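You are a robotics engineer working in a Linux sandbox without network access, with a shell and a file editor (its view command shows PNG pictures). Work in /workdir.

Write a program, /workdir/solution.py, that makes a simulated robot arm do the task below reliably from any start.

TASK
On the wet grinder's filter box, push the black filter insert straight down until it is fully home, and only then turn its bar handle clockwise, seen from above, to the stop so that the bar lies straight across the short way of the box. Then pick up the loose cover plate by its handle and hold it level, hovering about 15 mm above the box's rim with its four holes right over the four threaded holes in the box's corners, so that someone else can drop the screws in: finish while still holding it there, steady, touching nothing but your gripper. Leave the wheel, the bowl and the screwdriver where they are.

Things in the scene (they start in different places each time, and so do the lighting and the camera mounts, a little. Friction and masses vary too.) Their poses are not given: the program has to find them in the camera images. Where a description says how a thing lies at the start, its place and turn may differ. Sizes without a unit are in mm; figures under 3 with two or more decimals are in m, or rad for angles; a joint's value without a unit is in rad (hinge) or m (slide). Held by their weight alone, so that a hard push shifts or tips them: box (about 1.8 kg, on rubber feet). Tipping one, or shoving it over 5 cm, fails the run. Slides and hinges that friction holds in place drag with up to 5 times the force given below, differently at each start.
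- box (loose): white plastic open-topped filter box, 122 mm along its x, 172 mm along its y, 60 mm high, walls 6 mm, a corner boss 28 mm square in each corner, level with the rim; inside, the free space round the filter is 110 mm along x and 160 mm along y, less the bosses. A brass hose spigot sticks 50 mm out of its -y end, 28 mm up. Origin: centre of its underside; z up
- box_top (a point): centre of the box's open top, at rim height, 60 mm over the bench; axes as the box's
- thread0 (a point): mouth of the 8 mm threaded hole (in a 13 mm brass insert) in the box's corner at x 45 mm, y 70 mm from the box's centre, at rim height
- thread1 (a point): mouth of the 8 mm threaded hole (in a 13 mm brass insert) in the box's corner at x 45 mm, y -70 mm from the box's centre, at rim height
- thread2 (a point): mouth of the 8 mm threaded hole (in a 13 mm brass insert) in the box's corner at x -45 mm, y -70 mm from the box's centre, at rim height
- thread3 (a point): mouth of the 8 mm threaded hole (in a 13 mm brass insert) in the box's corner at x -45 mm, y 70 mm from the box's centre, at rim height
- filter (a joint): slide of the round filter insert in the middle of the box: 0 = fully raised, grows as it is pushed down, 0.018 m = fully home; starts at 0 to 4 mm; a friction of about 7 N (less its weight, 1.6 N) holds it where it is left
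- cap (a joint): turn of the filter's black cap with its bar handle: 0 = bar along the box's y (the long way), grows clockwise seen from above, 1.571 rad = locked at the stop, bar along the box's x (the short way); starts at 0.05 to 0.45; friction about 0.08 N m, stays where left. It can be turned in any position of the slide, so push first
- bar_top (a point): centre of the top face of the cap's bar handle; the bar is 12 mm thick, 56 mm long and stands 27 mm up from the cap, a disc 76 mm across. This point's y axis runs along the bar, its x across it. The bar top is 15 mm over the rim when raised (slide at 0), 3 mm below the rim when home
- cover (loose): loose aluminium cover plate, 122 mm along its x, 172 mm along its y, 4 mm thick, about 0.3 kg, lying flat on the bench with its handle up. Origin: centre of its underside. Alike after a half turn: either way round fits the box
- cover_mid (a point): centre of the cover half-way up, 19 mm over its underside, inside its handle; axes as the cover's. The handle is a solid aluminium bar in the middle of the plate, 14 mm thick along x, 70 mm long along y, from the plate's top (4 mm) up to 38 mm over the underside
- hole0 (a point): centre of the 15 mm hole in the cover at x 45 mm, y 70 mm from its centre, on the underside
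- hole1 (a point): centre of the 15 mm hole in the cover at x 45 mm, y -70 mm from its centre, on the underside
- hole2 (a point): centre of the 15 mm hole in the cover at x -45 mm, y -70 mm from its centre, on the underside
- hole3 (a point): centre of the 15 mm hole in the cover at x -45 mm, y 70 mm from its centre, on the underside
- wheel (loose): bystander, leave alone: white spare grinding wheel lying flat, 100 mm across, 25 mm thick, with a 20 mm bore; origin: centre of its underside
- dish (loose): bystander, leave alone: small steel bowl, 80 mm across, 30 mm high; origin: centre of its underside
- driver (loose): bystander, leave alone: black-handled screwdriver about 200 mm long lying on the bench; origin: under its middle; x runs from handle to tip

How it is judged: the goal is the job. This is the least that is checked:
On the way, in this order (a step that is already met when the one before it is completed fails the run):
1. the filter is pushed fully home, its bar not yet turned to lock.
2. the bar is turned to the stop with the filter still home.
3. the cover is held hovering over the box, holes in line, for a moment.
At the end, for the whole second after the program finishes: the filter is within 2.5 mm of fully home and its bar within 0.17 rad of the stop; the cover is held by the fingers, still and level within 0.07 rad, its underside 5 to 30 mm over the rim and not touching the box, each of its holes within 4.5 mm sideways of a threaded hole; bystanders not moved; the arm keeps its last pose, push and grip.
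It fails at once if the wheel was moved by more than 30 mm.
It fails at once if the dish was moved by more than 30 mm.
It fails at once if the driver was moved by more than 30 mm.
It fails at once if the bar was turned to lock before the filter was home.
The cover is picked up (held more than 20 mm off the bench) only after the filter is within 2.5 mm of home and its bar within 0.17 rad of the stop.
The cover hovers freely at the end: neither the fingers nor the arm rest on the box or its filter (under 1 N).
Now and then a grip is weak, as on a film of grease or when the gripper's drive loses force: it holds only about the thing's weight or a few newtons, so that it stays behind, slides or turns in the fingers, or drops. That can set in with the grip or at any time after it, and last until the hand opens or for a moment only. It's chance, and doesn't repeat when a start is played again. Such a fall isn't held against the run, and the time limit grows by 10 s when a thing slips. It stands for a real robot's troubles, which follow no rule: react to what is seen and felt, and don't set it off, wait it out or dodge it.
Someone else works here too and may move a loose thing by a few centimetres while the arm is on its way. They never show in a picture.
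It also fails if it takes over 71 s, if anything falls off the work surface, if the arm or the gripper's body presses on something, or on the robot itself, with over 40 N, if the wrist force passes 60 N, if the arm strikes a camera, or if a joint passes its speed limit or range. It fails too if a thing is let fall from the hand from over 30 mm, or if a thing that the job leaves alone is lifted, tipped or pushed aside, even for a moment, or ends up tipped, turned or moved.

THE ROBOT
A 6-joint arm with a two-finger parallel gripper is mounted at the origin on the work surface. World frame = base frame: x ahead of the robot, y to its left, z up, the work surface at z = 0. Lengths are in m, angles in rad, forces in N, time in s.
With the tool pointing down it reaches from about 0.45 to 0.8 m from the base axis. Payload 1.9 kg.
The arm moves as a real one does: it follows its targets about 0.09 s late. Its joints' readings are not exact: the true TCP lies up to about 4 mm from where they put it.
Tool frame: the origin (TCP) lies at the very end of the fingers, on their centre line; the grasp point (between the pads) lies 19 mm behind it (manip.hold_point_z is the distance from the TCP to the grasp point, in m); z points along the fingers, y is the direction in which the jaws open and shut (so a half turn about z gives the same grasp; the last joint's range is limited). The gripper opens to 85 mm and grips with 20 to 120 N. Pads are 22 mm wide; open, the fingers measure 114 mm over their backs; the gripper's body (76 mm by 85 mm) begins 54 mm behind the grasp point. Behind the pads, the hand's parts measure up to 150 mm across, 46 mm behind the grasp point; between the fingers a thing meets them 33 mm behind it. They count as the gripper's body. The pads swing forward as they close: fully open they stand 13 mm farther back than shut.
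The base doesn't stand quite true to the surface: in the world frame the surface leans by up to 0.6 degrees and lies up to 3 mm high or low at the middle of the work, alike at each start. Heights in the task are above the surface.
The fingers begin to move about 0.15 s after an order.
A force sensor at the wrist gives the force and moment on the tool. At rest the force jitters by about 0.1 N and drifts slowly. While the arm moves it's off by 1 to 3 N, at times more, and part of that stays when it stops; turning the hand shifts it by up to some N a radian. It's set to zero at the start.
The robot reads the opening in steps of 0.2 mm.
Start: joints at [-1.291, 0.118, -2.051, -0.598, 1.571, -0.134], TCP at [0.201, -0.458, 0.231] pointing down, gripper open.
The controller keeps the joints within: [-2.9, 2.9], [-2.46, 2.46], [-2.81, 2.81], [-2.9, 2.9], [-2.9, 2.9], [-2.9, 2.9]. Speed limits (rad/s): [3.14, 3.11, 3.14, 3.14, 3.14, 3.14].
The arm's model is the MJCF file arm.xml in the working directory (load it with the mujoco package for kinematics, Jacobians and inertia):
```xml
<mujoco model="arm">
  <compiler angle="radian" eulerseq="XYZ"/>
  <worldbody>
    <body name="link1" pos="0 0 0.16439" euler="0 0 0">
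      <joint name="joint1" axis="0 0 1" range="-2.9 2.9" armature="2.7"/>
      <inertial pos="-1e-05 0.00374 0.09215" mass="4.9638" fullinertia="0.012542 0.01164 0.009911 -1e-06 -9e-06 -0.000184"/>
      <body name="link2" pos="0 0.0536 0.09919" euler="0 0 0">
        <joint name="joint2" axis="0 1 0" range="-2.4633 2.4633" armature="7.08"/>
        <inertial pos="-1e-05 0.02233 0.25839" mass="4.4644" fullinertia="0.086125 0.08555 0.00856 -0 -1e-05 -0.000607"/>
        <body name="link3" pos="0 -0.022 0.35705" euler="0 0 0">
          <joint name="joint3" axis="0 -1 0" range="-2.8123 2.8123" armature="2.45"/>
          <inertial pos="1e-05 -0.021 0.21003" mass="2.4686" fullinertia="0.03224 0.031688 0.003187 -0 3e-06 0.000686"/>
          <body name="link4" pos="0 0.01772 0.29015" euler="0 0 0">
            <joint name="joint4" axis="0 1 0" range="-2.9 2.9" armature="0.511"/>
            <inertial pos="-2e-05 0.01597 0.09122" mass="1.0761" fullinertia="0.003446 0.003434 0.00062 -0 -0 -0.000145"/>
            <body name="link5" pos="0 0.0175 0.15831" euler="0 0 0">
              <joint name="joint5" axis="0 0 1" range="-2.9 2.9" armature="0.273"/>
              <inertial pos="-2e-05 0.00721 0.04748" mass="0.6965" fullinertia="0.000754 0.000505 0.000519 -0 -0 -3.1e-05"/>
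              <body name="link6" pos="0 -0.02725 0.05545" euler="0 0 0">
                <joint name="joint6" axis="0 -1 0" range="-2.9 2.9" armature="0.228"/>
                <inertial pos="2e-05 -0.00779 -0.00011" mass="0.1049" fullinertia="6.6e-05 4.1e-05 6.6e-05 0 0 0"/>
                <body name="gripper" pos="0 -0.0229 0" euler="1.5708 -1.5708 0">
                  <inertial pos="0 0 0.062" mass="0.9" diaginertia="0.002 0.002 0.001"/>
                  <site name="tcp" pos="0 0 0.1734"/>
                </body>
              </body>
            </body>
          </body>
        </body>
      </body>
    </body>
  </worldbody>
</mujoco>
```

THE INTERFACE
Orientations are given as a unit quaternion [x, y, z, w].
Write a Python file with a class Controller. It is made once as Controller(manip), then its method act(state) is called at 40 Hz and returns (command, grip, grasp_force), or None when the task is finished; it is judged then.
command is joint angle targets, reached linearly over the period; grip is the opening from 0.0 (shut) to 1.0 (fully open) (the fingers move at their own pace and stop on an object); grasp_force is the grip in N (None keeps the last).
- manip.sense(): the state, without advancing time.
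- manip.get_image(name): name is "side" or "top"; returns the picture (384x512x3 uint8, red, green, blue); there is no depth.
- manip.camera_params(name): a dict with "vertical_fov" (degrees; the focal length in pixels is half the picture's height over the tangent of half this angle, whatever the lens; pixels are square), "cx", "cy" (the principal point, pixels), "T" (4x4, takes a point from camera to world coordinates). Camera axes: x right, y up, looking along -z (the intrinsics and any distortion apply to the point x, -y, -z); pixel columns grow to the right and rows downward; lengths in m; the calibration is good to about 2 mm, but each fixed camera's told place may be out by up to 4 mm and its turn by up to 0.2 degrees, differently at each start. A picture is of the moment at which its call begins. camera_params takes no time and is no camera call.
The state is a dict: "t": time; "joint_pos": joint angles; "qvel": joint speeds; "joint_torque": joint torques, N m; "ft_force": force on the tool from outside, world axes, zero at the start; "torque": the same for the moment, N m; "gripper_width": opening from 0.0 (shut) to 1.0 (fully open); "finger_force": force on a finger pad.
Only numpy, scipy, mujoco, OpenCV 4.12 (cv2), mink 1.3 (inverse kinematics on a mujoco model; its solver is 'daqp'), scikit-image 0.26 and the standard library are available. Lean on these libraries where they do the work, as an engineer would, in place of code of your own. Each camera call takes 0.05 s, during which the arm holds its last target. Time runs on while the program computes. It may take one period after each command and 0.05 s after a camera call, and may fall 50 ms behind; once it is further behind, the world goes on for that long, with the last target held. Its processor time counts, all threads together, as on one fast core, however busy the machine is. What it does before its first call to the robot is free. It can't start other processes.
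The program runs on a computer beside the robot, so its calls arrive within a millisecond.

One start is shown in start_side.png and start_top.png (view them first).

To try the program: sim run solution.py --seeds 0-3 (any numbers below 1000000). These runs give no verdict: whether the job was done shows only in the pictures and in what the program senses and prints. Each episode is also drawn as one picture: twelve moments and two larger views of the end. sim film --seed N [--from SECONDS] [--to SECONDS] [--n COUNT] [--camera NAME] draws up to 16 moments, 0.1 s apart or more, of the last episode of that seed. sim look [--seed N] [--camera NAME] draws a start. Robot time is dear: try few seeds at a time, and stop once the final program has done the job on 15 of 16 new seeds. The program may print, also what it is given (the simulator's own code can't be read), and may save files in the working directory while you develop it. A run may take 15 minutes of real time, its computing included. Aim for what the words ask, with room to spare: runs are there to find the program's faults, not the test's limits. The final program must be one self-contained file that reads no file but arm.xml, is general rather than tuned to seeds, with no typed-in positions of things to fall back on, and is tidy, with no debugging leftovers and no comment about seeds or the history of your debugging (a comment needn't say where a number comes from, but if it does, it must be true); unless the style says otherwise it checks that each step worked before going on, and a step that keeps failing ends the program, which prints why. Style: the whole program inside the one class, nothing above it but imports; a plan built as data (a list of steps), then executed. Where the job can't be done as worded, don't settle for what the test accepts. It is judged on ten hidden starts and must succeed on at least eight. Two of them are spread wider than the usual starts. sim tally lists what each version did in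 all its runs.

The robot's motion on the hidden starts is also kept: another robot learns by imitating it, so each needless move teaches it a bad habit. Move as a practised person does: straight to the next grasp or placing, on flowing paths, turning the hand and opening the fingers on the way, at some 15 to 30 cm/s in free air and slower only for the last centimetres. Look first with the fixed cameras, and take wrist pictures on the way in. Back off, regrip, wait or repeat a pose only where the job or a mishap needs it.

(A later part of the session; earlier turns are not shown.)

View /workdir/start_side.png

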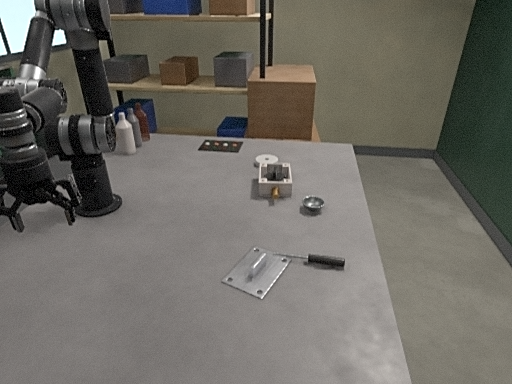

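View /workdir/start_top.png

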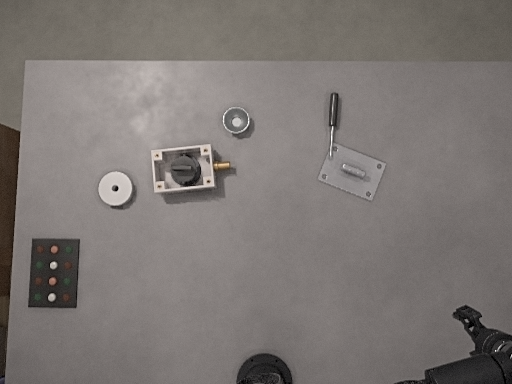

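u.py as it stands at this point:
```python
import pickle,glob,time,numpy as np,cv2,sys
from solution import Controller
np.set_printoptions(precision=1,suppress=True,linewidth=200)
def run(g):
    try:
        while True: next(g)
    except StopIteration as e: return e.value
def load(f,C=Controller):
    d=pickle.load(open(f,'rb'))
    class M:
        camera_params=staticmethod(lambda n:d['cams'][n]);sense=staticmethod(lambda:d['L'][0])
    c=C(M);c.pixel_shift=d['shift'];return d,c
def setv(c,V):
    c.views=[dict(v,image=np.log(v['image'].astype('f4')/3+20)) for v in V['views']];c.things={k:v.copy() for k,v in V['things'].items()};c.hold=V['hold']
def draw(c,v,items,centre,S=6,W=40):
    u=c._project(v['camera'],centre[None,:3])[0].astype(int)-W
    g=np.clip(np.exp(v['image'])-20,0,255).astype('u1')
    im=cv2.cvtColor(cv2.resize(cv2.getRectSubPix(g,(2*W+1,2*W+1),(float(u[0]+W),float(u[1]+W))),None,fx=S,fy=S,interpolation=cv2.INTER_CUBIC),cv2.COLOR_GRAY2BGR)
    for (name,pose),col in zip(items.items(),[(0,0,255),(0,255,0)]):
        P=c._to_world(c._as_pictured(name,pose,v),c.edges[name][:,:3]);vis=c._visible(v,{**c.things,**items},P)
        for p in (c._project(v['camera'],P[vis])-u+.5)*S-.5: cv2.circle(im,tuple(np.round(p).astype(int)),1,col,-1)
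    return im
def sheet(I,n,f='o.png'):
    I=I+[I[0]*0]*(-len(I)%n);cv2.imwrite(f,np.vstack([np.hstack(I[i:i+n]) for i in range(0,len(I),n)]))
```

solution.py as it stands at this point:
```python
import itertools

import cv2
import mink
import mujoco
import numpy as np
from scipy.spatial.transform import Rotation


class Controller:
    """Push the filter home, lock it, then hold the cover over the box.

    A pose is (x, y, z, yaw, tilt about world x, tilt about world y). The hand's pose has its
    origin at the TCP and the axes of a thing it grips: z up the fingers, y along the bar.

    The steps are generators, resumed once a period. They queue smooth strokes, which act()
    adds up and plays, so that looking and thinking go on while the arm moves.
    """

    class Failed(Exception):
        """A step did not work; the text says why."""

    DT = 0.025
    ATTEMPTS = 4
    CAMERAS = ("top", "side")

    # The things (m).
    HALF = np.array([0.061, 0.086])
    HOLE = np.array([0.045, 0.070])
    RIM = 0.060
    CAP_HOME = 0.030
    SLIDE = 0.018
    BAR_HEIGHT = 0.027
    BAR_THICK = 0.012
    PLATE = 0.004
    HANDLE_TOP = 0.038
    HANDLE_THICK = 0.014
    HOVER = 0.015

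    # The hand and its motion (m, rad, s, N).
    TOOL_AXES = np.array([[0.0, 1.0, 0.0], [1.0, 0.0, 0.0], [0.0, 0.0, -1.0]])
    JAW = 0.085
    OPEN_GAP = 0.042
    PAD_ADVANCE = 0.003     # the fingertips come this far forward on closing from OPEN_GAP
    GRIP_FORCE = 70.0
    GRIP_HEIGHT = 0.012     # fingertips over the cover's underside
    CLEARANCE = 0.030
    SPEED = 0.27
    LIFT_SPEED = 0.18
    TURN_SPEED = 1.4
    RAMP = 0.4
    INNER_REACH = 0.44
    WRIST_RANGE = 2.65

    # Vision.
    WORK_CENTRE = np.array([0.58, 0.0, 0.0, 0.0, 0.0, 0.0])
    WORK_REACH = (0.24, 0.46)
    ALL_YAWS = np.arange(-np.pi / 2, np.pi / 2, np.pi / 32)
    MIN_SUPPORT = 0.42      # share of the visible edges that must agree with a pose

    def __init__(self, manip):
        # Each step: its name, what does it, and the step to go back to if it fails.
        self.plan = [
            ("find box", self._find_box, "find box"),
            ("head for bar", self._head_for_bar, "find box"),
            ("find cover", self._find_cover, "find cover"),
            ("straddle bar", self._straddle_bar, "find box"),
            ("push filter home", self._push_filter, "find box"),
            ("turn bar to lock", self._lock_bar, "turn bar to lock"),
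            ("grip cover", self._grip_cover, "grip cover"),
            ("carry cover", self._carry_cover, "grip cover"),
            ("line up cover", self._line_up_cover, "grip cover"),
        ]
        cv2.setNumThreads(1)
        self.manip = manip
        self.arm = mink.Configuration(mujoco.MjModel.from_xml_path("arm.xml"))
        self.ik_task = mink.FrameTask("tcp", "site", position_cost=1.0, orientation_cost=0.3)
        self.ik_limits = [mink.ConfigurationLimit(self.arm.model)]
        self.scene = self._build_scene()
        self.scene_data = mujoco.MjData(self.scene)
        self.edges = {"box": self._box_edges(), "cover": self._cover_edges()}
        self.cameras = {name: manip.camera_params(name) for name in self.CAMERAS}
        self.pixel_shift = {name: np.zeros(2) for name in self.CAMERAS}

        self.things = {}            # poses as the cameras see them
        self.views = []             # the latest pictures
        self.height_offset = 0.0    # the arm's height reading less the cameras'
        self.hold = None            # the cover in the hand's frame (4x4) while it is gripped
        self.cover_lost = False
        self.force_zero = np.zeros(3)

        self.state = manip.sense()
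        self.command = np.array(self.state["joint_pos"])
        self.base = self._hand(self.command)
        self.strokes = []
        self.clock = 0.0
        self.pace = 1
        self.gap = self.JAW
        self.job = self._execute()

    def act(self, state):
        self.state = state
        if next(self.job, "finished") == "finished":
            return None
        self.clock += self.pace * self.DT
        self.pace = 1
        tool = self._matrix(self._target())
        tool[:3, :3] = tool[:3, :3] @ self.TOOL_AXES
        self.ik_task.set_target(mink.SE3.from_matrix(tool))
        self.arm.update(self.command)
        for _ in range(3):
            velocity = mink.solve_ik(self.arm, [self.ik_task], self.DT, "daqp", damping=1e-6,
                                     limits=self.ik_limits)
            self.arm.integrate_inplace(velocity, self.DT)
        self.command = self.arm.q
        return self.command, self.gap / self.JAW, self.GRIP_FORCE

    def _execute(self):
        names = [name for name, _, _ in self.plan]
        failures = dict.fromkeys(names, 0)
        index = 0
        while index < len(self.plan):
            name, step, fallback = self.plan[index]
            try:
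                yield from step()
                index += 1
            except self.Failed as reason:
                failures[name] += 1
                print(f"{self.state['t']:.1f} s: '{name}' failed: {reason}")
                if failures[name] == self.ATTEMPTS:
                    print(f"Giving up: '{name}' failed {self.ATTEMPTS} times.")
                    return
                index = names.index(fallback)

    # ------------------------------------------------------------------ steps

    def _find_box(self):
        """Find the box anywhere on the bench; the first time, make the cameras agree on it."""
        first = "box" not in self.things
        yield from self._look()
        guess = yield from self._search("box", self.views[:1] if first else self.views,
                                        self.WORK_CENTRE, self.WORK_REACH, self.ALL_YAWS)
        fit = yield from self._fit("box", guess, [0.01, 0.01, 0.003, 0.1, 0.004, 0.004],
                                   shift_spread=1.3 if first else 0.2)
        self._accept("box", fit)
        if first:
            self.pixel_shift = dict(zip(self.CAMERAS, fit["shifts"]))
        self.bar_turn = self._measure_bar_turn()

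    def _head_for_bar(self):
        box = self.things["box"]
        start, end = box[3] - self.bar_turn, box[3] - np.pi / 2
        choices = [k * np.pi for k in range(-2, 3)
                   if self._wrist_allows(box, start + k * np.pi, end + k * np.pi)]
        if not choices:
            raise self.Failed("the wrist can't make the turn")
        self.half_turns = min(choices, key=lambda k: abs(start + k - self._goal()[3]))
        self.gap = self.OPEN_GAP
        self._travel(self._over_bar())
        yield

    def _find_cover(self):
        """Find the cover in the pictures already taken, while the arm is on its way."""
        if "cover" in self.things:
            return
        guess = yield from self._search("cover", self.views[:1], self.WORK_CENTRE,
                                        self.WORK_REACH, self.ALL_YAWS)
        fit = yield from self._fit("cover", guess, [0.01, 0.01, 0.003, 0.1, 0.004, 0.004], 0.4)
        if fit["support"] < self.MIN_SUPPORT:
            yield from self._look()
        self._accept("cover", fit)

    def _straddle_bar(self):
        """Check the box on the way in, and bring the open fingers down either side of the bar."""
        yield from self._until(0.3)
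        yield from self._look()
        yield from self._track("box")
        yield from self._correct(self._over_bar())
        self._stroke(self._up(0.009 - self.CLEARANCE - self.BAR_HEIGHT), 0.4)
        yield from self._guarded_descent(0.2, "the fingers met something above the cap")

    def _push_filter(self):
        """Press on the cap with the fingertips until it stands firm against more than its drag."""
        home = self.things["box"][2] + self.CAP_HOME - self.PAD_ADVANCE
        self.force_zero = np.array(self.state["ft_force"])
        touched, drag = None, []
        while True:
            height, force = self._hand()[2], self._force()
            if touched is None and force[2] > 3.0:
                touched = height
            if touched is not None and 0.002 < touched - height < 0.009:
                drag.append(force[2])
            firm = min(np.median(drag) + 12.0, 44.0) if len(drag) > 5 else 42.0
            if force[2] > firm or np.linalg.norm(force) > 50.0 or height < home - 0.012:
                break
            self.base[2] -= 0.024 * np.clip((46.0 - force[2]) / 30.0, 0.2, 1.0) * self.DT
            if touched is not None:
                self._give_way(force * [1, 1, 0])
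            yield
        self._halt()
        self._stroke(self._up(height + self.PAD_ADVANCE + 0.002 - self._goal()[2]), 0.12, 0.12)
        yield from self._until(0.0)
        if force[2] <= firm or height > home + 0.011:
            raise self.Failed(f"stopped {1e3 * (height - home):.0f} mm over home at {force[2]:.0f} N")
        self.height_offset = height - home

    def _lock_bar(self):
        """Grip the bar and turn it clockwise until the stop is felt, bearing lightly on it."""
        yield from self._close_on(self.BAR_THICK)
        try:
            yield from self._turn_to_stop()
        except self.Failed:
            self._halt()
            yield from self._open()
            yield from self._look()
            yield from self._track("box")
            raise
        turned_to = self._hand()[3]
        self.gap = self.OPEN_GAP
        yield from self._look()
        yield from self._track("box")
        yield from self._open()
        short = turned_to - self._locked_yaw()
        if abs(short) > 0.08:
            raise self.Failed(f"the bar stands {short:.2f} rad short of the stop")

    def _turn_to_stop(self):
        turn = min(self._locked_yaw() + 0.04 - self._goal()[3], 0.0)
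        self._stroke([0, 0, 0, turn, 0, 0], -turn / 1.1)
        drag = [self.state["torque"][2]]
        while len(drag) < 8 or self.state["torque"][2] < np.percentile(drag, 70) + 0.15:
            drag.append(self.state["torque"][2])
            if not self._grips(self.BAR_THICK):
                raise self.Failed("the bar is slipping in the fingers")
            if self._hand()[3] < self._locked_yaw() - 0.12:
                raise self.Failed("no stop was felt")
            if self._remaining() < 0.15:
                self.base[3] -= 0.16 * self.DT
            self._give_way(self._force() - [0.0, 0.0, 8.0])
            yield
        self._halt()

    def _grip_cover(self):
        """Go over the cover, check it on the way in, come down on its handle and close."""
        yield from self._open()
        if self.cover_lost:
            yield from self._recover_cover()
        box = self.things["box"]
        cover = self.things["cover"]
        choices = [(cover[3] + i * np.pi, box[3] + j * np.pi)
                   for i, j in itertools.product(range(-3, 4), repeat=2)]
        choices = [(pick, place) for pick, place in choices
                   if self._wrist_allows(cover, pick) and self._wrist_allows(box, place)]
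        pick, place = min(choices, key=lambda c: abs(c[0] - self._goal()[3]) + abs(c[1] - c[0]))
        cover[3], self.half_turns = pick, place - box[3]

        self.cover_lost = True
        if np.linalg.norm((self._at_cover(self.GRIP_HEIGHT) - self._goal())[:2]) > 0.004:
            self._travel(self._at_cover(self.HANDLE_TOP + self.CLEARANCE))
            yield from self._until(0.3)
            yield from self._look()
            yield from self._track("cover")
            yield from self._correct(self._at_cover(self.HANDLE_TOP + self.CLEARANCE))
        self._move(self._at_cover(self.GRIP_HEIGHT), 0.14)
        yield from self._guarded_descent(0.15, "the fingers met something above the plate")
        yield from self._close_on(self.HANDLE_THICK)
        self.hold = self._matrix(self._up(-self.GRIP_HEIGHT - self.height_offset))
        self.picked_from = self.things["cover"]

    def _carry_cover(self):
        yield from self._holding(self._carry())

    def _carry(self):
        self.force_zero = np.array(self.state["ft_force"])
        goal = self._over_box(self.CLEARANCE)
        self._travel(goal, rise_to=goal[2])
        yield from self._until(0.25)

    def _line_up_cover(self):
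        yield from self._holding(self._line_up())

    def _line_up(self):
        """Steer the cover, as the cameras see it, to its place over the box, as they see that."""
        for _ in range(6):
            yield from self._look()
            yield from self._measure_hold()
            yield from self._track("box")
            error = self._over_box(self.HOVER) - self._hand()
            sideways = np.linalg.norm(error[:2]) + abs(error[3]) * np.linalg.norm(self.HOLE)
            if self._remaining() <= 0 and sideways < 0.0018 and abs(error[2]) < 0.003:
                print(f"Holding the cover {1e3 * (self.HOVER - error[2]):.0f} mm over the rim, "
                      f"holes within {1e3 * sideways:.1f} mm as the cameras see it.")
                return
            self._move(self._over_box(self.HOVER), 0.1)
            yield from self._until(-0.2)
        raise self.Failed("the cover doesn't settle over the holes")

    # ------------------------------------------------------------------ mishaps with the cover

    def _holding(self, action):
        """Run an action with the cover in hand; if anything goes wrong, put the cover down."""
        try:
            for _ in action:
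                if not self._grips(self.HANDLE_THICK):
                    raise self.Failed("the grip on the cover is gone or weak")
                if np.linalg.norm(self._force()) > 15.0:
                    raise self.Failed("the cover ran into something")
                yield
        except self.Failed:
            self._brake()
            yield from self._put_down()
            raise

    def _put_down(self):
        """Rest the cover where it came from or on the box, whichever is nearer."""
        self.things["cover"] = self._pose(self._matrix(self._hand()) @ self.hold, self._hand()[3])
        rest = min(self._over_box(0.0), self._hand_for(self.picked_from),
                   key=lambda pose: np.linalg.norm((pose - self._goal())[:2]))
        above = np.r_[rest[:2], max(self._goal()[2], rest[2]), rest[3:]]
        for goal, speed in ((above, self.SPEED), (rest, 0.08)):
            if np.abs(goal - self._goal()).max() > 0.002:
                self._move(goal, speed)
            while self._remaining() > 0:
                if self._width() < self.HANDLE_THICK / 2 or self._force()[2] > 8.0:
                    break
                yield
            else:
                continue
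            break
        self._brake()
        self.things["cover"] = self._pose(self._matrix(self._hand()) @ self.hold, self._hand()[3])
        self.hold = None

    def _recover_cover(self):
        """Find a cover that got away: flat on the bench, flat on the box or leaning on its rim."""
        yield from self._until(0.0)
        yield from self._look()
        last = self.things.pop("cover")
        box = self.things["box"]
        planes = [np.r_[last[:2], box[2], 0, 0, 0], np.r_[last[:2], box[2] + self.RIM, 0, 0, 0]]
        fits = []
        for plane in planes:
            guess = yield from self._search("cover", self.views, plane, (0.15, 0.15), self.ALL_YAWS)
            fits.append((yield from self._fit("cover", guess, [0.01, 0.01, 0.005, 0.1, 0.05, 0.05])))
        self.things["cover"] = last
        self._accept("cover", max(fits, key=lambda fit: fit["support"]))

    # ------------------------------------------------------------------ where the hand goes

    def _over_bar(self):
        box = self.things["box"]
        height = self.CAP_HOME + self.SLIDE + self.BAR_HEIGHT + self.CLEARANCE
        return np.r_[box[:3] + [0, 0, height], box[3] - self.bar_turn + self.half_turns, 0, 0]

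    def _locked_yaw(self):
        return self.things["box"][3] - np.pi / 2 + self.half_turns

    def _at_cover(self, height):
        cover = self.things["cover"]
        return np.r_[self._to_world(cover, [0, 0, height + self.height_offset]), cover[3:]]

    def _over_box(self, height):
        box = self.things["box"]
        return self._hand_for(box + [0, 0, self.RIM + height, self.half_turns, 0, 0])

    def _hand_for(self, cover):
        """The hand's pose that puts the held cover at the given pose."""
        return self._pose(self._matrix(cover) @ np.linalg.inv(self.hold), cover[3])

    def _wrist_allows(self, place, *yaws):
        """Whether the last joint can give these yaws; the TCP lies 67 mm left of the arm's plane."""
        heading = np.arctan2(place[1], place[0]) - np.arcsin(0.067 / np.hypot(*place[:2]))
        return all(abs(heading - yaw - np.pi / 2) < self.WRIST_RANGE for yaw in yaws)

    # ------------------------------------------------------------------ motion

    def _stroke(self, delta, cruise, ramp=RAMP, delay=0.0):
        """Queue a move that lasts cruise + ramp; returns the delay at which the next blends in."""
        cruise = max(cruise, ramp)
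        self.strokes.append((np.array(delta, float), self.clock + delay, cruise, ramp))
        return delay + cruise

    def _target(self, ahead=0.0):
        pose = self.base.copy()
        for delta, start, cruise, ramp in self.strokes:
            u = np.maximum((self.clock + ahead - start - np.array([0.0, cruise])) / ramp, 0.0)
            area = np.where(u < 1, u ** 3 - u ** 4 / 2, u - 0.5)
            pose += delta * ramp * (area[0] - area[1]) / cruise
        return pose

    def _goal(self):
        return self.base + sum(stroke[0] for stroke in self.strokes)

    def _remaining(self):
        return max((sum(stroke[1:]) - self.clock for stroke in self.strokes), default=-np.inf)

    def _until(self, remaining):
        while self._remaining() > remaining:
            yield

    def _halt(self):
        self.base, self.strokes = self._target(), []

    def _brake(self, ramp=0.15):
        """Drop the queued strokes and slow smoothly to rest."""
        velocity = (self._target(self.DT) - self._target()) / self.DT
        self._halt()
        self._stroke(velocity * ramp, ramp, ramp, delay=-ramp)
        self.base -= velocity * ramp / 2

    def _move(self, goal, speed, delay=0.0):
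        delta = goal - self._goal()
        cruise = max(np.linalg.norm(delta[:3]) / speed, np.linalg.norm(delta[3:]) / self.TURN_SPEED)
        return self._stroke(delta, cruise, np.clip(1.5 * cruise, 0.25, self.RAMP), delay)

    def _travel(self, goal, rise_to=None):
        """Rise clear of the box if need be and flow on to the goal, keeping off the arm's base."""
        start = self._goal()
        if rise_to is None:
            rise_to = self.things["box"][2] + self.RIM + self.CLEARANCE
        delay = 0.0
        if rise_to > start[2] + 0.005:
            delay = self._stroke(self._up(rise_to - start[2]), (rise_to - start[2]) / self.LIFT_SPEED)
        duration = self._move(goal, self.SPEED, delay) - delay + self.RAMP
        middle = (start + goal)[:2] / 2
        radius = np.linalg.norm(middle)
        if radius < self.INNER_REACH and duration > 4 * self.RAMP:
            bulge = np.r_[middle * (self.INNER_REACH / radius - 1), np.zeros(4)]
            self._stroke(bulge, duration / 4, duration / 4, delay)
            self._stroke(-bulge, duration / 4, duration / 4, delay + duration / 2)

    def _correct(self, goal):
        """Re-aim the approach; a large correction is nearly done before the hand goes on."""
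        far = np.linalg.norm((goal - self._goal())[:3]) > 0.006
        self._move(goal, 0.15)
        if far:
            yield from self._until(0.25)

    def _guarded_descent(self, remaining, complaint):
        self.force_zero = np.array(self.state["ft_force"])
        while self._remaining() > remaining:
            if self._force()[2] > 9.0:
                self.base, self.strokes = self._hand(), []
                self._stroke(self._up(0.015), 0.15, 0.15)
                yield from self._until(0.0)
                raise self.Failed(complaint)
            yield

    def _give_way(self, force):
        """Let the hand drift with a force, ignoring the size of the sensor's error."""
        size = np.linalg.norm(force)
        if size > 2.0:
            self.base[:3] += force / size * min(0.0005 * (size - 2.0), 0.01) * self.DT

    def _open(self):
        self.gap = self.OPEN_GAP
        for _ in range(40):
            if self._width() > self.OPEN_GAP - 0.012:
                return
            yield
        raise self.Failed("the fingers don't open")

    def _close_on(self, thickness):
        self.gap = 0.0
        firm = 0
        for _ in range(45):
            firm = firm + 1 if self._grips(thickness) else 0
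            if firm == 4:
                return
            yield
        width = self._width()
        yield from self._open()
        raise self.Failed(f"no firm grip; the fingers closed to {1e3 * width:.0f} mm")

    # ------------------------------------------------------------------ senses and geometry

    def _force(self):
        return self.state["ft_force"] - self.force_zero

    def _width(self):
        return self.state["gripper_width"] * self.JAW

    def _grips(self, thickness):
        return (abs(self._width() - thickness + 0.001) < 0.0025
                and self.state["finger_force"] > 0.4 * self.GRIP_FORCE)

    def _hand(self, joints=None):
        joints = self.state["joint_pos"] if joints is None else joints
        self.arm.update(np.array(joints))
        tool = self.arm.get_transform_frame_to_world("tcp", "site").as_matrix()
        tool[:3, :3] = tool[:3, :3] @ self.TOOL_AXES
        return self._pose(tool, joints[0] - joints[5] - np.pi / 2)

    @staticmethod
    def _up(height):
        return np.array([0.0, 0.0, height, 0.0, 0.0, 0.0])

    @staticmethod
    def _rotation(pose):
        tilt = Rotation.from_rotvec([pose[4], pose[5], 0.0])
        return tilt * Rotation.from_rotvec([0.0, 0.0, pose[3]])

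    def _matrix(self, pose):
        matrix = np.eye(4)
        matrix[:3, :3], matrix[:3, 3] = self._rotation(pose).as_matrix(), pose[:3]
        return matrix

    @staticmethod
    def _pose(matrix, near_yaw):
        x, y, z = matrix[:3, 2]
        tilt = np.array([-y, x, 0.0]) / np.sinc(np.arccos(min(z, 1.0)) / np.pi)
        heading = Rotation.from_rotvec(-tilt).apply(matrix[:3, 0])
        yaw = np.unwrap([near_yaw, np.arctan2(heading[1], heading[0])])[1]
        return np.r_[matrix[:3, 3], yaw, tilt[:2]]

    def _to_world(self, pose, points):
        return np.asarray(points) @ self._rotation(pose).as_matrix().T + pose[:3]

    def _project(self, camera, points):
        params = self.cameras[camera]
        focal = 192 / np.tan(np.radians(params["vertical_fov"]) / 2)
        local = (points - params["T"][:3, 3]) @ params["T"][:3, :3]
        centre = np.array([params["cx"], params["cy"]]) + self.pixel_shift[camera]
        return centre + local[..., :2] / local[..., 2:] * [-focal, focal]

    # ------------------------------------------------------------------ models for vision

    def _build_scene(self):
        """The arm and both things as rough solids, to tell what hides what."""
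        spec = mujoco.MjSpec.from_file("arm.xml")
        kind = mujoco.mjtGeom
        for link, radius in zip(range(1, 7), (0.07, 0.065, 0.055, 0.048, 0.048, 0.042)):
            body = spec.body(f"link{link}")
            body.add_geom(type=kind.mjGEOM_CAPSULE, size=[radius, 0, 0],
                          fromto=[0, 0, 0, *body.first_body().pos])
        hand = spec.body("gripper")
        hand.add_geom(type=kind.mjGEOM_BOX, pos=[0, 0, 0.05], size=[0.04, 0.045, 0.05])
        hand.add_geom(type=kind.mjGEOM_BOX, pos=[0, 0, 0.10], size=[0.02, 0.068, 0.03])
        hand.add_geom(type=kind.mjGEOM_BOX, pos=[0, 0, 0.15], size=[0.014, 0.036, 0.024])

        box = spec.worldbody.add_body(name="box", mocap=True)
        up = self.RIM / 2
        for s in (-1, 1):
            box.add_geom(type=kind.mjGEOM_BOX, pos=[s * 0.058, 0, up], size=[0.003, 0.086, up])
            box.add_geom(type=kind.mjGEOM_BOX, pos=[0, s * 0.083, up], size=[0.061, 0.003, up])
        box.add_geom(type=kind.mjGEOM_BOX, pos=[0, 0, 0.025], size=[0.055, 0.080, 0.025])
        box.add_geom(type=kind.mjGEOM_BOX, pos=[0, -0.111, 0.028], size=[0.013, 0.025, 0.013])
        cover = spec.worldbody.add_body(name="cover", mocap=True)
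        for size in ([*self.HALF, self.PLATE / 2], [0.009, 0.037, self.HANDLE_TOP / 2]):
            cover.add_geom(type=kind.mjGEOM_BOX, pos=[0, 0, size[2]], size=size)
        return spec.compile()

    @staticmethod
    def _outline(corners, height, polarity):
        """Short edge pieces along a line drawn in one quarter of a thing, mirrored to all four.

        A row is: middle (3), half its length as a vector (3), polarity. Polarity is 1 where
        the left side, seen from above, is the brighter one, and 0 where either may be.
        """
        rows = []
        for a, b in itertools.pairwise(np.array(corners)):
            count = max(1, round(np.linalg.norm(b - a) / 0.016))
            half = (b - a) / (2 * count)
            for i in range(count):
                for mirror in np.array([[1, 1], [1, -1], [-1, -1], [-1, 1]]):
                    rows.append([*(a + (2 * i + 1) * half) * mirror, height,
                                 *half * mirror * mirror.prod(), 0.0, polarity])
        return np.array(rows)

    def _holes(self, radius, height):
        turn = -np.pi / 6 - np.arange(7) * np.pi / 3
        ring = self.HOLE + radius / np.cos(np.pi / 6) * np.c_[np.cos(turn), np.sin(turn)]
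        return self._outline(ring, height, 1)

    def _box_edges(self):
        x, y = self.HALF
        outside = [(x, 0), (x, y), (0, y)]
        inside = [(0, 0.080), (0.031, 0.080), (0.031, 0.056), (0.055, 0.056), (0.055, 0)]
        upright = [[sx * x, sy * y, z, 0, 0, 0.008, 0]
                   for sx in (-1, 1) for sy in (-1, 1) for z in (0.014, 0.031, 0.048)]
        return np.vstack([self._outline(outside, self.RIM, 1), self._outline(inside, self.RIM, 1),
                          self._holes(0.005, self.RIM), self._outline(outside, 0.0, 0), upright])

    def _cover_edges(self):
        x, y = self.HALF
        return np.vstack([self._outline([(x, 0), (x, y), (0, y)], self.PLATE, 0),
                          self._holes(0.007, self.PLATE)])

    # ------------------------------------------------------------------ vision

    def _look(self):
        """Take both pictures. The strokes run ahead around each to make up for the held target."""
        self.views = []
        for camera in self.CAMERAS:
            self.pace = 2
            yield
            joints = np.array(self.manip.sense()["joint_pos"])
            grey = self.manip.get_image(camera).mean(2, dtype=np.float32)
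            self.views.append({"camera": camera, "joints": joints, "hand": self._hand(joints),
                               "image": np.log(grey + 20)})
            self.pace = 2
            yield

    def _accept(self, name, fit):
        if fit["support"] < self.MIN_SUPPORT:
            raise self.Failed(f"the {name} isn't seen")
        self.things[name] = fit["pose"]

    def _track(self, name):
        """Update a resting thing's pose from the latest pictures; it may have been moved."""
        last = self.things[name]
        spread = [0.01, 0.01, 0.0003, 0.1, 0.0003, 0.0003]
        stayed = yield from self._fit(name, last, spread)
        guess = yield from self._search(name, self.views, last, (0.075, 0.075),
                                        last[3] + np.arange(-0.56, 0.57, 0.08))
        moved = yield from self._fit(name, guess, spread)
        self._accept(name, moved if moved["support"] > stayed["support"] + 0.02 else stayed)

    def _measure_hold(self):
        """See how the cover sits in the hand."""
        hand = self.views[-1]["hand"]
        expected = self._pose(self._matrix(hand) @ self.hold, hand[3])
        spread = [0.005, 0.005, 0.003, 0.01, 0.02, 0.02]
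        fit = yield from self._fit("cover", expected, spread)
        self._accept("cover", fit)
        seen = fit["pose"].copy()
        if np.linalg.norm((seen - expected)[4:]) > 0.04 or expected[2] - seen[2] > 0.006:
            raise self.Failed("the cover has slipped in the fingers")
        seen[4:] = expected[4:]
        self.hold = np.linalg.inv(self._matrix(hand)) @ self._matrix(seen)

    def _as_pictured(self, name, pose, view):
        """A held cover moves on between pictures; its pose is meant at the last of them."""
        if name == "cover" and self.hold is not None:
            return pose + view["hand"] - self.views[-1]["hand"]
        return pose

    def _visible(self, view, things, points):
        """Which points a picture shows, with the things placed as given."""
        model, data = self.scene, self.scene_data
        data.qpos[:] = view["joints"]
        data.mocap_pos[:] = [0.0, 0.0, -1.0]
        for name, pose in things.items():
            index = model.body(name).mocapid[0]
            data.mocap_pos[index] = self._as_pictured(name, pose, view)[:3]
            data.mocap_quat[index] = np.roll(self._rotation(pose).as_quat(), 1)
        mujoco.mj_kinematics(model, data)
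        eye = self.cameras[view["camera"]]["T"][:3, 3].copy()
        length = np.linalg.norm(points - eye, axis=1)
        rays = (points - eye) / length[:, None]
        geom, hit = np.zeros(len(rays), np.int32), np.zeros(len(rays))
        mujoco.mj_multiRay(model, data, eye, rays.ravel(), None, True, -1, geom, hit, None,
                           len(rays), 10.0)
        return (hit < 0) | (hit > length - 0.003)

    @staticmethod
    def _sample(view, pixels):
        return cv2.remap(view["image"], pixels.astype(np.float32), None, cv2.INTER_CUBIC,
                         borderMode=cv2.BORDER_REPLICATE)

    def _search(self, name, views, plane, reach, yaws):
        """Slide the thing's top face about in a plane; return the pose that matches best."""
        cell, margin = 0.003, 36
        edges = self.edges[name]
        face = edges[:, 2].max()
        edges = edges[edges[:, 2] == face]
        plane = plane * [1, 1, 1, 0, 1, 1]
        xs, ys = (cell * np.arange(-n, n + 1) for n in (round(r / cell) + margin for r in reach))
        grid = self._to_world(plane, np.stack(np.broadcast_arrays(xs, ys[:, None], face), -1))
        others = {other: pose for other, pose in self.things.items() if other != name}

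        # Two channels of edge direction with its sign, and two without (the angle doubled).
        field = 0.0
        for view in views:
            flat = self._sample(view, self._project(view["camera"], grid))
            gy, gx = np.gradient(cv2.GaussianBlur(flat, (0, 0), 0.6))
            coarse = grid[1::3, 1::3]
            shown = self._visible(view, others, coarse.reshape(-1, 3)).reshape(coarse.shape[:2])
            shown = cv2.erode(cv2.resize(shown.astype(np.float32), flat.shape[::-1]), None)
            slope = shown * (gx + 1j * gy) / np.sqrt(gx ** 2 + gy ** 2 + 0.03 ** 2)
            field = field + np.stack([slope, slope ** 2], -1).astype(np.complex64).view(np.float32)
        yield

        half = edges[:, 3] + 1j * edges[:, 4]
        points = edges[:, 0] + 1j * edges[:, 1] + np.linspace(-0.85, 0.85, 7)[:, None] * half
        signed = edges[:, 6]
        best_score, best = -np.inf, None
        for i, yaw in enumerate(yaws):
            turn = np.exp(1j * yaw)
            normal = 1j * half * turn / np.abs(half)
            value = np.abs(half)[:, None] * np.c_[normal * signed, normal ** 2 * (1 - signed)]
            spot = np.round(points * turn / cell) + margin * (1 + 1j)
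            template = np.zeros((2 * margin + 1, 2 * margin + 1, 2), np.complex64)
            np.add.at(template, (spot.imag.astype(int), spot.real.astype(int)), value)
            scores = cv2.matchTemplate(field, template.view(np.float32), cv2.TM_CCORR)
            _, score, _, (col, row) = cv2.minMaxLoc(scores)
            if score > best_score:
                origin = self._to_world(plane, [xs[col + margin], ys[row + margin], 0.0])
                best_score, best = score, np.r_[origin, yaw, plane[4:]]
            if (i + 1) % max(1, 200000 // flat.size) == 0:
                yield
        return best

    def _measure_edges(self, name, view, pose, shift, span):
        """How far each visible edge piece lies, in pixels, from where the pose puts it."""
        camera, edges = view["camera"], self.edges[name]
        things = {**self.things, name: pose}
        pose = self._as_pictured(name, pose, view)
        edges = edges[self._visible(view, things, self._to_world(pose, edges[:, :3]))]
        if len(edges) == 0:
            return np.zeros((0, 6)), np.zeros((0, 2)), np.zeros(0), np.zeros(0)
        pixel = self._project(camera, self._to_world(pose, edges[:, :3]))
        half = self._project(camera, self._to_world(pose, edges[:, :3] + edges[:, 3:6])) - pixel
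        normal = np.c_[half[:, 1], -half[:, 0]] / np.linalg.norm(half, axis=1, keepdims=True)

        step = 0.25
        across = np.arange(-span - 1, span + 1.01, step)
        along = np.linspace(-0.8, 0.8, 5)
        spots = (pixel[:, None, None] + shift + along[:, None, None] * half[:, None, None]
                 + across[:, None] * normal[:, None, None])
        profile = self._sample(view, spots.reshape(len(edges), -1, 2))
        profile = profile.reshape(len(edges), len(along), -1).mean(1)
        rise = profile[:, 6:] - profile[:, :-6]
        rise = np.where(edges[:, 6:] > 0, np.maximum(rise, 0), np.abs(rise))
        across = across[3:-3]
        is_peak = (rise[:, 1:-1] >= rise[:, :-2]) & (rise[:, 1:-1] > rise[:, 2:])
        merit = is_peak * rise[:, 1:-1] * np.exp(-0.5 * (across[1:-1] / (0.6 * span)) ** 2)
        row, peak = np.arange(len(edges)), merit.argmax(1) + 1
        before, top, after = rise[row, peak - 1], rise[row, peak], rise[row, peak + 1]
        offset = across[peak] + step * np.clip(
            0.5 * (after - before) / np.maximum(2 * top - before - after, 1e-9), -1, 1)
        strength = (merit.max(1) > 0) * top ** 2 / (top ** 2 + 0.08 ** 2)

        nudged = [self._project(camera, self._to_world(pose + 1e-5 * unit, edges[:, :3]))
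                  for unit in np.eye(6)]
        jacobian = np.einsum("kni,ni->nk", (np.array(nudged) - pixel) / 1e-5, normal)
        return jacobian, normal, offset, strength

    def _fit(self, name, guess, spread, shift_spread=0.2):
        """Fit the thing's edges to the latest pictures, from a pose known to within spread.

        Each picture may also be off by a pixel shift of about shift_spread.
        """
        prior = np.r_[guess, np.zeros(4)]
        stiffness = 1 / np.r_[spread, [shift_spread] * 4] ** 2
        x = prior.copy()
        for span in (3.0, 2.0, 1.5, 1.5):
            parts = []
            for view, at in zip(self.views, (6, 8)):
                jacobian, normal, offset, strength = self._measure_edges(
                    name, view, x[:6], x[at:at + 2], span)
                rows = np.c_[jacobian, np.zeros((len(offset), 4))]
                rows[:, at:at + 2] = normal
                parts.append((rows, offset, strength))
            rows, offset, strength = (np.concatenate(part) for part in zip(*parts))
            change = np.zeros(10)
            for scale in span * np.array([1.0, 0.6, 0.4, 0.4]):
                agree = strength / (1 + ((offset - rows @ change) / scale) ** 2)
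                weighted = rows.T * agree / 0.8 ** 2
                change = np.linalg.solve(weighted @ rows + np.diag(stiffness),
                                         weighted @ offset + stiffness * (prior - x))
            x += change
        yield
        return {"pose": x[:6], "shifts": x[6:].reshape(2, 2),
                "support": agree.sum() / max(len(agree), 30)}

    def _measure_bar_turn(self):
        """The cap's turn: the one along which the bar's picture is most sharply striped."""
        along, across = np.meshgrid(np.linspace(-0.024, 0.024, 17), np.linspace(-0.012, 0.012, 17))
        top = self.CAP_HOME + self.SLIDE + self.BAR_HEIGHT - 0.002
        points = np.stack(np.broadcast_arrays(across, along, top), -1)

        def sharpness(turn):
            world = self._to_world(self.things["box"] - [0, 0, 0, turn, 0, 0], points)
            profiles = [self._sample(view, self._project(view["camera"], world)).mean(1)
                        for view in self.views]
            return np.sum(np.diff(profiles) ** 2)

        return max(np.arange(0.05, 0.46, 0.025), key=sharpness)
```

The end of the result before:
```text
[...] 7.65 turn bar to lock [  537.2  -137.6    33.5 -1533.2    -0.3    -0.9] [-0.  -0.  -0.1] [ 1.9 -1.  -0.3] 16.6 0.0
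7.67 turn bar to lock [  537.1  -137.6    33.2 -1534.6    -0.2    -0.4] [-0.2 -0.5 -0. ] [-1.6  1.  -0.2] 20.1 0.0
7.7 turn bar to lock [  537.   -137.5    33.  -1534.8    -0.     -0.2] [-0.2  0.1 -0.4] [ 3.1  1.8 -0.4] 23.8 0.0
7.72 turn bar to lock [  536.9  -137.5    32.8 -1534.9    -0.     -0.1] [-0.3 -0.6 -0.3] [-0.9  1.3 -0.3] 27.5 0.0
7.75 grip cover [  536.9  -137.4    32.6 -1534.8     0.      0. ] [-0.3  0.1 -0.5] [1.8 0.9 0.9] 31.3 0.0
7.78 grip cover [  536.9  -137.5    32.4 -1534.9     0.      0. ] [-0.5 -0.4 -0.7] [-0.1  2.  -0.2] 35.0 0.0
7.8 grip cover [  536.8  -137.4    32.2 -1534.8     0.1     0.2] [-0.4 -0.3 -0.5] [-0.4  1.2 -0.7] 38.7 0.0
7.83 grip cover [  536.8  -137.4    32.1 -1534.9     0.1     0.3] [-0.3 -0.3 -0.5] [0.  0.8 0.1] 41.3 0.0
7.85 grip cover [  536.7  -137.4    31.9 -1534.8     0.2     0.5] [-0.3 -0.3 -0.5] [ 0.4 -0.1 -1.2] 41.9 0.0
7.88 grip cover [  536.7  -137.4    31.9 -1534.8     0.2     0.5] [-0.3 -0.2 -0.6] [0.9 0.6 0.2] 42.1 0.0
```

```bash
cd /workdir; python - <<'E'
s=open('solution.py').read()
a=s.index('    def _measure_edges(');b=s.index('        step = 0.25\n')
s=s[:a]+'''    def _pictured_edges(self, name, view, things):
        """The edge pieces a picture shows, with their middles, half lengths and normals in pixels."""
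        camera, edges = view["camera"], self.edges[name].copy()
        pose = self._as_pictured(name, things[name], view)
        edges = edges[self._visible(view, things, self._to_world(pose, edges[:, :3]))]
        if name == "cover":
            # Where the plate's thin side faces the camera, the edge is seen part way down it.
            eye = self._rotation(pose).inv().apply(self.cameras[camera]["T"][:3, 3] - pose[:3])
            edges[np.cross(eye - edges[:, :3], edges[:, 3:6])[:, 2] > 0, 2] -= 0.6 * self.PLATE
        pixel = self._project(camera, self._to_world(pose, edges[:, :3]))
        half = self._project(camera, self._to_world(pose, edges[:, :3] + edges[:, 3:6])) - pixel
        normal = np.c_[half[:, 1], -half[:, 0]] / np.linalg.norm(half, axis=1, keepdims=True)
        return edges, pixel, half, normal

    def _measure_edges(self, name, view, pose, shift, span):
        """How far each clear edge piece lies, in pixels, from where the pose puts it."""
        camera, things = view["camera"], {**self.things, name: pose}
        edges, pixel, half, normal = self._pictured_edges(name, view, things)
        pose = self._as_pictured(name, pose, view)
        for other in things.keys() - {name}:
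            _, their_pixel, their_half, their_normal = self._pictured_edges(other, view, things)
            apart = their_pixel - pixel[:, None]
            mistakable = ((np.abs(np.einsum("nmi,ni->nm", apart, normal)) < self.DA)
                          & (np.linalg.norm(apart, axis=2) < 4.5)
                          & (np.abs(normal @ their_normal.T) > 0.8)).any(1)
            mistakable &= np.linalg.norm(edges[:,3:6],axis=1)>self.DB
            edges, pixel, half, normal = (a[~mistakable] for a in (edges, pixel, half, normal))
        if len(edges) == 0:
            return np.zeros((0, 6)), np.zeros((0, 2)), np.zeros(0), np.zeros(0)

'''+s[b:]
open('solution.py','w').write(s)
E
cat > t4.py <<'E'
from u import *
for f in sorted(glob.glob('data/r_*')):
    d,c=load(f);VV=[V for V in d['V'] if V['tag'] in('line up cover','carry cover')];print(f)
    last=None
    for V in VV:
        if last is None or V['t']-last>1.5: hold=V['hold'];box=None;print('-')
        last=V['t'];setv(c,V);h=c.views[-1]['hand'];e=c._pose(c._matrix(h)@hold,h[3])
        if box is None: box=c.things['box']
        c.things['box']=box
        o=[]
        for c.DA,c.DB in((0,0),(2.5,0),(2.5,.005),(3.5,.005)):
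            r=run(c._fit('cover',e,[0.005, 0.005, 0.0015, 0.005, 0.005, 0.005]))
            o.append(' '.join('%5.1f'%v for v in (r['pose']-e)[:4]*1e3)+' %.2f |'%r['support'])
        r=run(c._fit('cover',e,[0.005, 0.005, 0.005, 0.005, 0.05, 0.05]))
        print(*o,(r['pose']-e)*1e3)
E
python t4.py
```

```text
data/r_1799224828913562035.pkl
-
  1.2  -3.1  -0.2  -0.6 0.75 |   1.1  -3.1  -0.2  -0.5 0.76 |   1.1  -3.1  -0.2  -0.5 0.76 |   1.0  -3.1  -0.2  -0.7 0.75 | [ 1.  -3.1 -0.  -0.9 12.  -4.2]
  1.4  -1.8  -0.7   0.1 0.69 |   1.4  -2.0  -0.7   0.1 0.64 |   1.5  -2.0  -0.6   0.1 0.65 |   1.7  -2.0  -0.5  -0.1 0.66 | [  1.4  -1.8  -0.9  -0.4  -2.2 -17.1]
  0.7  -3.9  -0.3   0.1 0.62 |   1.1  -2.0  -0.8  -0.3 0.67 |   1.2  -1.9  -0.7  -0.3 0.66 |   1.3  -1.9  -0.5  -0.3 0.68 | [  1.1  -1.7  -1.   -0.8  -0.  -18.4]
  1.0  -1.8  -0.9  -0.1 0.68 |   1.1  -1.9  -0.8  -0.3 0.69 |   1.1  -1.8  -0.7   0.1 0.68 |   1.1  -1.8  -0.7   0.1 0.68 | [  1.   -1.6  -1.3  -0.8   3.5 -15.5]
  0.7  -3.9  -0.1   0.3 0.63 |   0.9  -2.0  -0.8   0.1 0.68 |   1.0  -1.9  -0.7   0.1 0.69 |   1.2  -1.8  -0.5   0.3 0.72 | [  1.   -1.7  -1.   -0.5  -0.6 -17.7]
  0.9  -1.8  -0.9  -0.6 0.70 |   1.0  -1.8  -0.8  -0.8 0.70 |   1.1  -1.8  -0.8  -0.8 0.70 |   1.0  -1.7  -0.8  -0.4 0.70 | [  1.   -1.6  -1.1  -1.1   2.1 -12.5]
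-
  2.0  -0.8  -0.2  -0.4 0.69 |   2.2   0.2  -0.5  -0.2 0.76 |   2.2   0.2  -0.5  -0.1 0.76 |   2.2   0.3  -0.5  -0.1 0.75 | [ 2.2  0.4 -0.6 -0.3 14.4 -4.4]
  2.2   0.8  -0.6   0.1 0.76 |   2.1   0.6  -0.5  -0.2 0.75 |   2.2   0.6  -0.5  -0.1 0.74 |   2.2   0.6  -0.5  -0.1 0.74 | [  2.2   0.8  -0.6  -0.6  -4.6 -13.4]
  2.0  -0.8   0.1  -1.0 0.66 |   2.1   0.7  -0.4  -1.4 0.71 |   2.2   0.7  -0.4  -1.3 0.70 |   2.3   0.6  -0.3  -1.4 0.69 | [ 2.   0.7 -0.7 -1.8  2.8 -7.8]
  2.5   0.8  -0.4  -0.7 0.74 |   2.5   0.5  -0.5  -1.2 0.72 |   2.5   0.6  -0.4  -1.1 0.72 |   2.6   0.6  -0.4  -1.1 0.72 | [ 2.5  0.7 -0.6 -1.3  0.9 -6. ]
  2.0  -0.5  -0.0  -0.7 0.65 |   2.3   0.7  -0.6  -0.9 0.72 |   2.3   0.7  -0.5  -1.0 0.71 |   2.4   0.7  -0.5  -1.1 0.71 | [ 2.3  0.8 -0.8 -1.4  2.7 -9. ]
data/r_1799224828913763025.pkl
-
 -0.3  -0.8   1.4  -1.3 0.57 |  -0.0  -0.8   1.4  -1.3 0.60 |  -0.0  -0.8   1.4  -1.3 0.60 |  -0.1  -0.8   1.4  -1.5 0.60 | [ 0.1 -0.9  2.7 -1.7 11.   9.7]
 -1.9   1.9  -0.5  -0.4 0.50 |  -0.6  -1.0   1.0   0.5 0.57 |  -0.6  -1.0   1.0   0.5 0.57 |  -0.5  -1.0   1.0   0.6 0.57 | [-0.  -0.7  2.8  0.5  2.2 22.3]
 -0.6   1.4  -0.1  -0.6 0.51 |  -0.3  -0.5   0.8   0.4 0.53 |  -0.3  -0.5   0.8   0.4 0.53 |  -0.3  -0.5   0.8   0.4 0.53 | [ 0.  -0.4  2.6  0.9  0.6 24.1]
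 -0.1  -1.4  -0.4   1.1 0.49 |  -0.4  -1.9   0.1  -0.3 0.53 |  -0.4  -1.9   0.1  -0.3 0.53 |  -0.4  -1.9   0.1  -0.3 0.53 | [ -0.3  -2.    1.4   1.3  38.1 -32.9]
 -0.3  -1.4  -0.5   0.6 0.53 |  -0.3  -1.4   0.6  -0.1 0.56 |  -0.3  -1.4   0.6  -0.1 0.56 |  -0.4  -1.6   0.3  -0.1 0.57 | [ -0.8  -2.    1.    0.7  27.9 -54.1]
 -0.3  -0.8   1.2  -0.5 0.58 |  -0.4  -0.7   1.0  -0.6 0.54 |  -0.4  -0.7   1.0  -0.6 0.54 |  -0.3  -0.8   1.0  -0.5 0.54 | [-0.1 -0.5  3.4 -0.6  5.4 28.2]
-
 -0.6  -0.3  -0.0   0.2 0.52 |  -0.2  -1.7   0.7   0.6 0.56 |  -0.2  -1.7   0.7   0.6 0.56 |  -0.2  -1.9   0.7   0.6 0.57 | [-0.1 -1.8  1.1  0.5  6.8  4.4]
 -1.9   2.1  -1.0  -1.3 0.51 |  -0.2  -1.9   0.9   0.1 0.53 |  -0.2  -1.9   0.9   0.1 0.53 |  -0.2  -1.9   0.9   0.1 0.53 | [ 0.2 -1.8  2.7 -0.4  6.4 19.4]
  0.2  -1.5   1.1  -0.3 0.56 |  -0.1  -2.1   1.2  -0.8 0.62 |  -0.1  -2.1   1.2  -0.8 0.62 |  -0.1  -2.1   1.2  -0.8 0.62 | [ 0.  -2.   3.2 -0.3 19.1 15.6]
 -0.1  -1.8   0.2   0.3 0.55 |  -0.2  -1.9   0.3   0.2 0.56 |  -0.2  -1.9   0.3   0.2 0.56 |  -0.2  -2.0   0.3   0.0 0.58 | [ -0.4  -2.4   0.1   0.4  31.8 -47.6]
 -0.2  -1.6   1.5  -0.7 0.59 |  -0.3  -2.1   1.1  -0.3 0.56 |  -0.3  -2.0   1.1  -0.5 0.55 |  -0.3  -2.0   1.1  -0.5 0.55 | [ -0.7  -3.    0.4   0.5  24.5 -58.3]
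 -0.2  -1.6   1.0  -0.7 0.59 |  -0.3  -1.8   0.7  -0.4 0.59 |  -0.3  -1.8   0.7  -0.4 0.59 |  -0.3  -1.8   0.7  -0.3 0.57 | [ -0.7  -2.9  -0.8   0.3   8.1 -50.7]
-
 -0.8  -1.8   0.9   0.9 0.55 |  -0.3  -1.7   1.2   1.4 0.54 |  -0.3  -1.7   1.2   1.4 0.54 |  -0.3  -1.7   1.2   1.4 0.54 | [ -0.1  -2.    2.5   1.1   1.9 -12.8]
 -1.4   0.7  -0.6   0.3 0.46 |  -0.1  -2.3   0.7   0.8 0.49 |  -0.1  -2.3   0.7   0.8 0.49 |  -0.0  -1.7   1.5   0.7 0.52 | [  0.6  -1.3   3.7   0.6 -18.8  32.6]
-
 -0.7   0.3   0.2  -0.5 0.54 |  -0.3  -0.1   0.4  -0.0 0.59 |  -0.3  -0.1   0.4  -0.0 0.59 |  -0.2  -0.0   0.5   0.1 0.61 | [ 0.2  0.2  2.  -0.5 15.8 16.5]
 -1.2   2.9  -0.4   0.0 0.50 |   0.1  -0.1   1.0   0.0 0.57 |   0.1  -0.1   1.0   0.0 0.57 |   0.1  -0.1   1.0   0.0 0.57 | [ 0.3 -0.1  2.5  0.3 15.6 21.2]
  0.1  -0.3   0.1   0.4 0.52 |  -0.2  -0.8   0.4  -0.3 0.58 |  -0.2  -0.8   0.4  -0.3 0.58 |  -0.2  -0.8   0.4  -0.3 0.58 | [ -0.3  -0.9   1.3   0.1  24.1 -10.7]
  0.1   0.0   0.4  -0.0 0.57 |  -0.0   0.2   0.9  -0.7 0.62 |  -0.0   0.2   0.9  -0.7 0.62 |  -0.0   0.1   0.9  -1.0 0.65 | [ 0.2  0.5  3.  -0.3  6.  29.9]
 -0.2  -0.0  -0.1   0.1 0.54 |  -0.5  -0.3  -0.1  -1.0 0.56 |  -0.4  -0.2  -0.1  -0.7 0.56 |  -0.4   0.2   0.5  -1.0 0.57 | [ 0.1  0.6  2.1 -0.4  2.5 30.5]
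 -0.0   0.5   0.0  -0.6 0.55 |  -0.1   0.1   0.4  -1.2 0.58 |  -0.1   0.1   0.4  -1.2 0.58 |  -0.1  -0.1   0.4  -1.3 0.60 | [ -0.6  -1.   -0.5  -0.3  29.5 -51.5]
data/r_1799224828914903437.pkl
-
 -1.7   1.7  -0.0  -1.2 0.66 |  -1.6   1.7  -0.0  -0.9 0.65 |  -1.6   1.7  -0.0  -0.9 0.65 |  -1.6   1.7  -0.0  -0.9 0.65 | [-1.9  1.7  1.  -0.2 28.4 -4.6]
 -1.8   3.3  -0.5  -0.0 0.56 |  -1.1   1.8  -0.3  -0.9 0.59 |  -1.1   1.8  -0.3  -0.9 0.60 |  -1.1   1.9  -0.3  -0.8 0.60 | [-1.4  1.7  0.6 -0.2 16.5  4.4]
data/r_1799224829095269785.pkl
-
 -0.9  -0.3   0.2  -0.6 0.72 |  -0.8  -0.3   0.1  -0.8 0.71 |  -0.8  -0.3   0.1  -0.8 0.71 |  -0.8  -0.4   0.2  -0.6 0.73 | [-0.7 -0.3  0.5 -0.6 14.8  6.3]
 -0.6  -0.4   0.3   0.0 0.71 |  -0.6  -0.1   0.5   0.2 0.69 |  -0.9  -0.2   0.5  -0.2 0.70 |  -0.7  -0.1   0.7   0.0 0.72 | [-0.7 -0.2  1.1  0.1  1.2  1.7]
```

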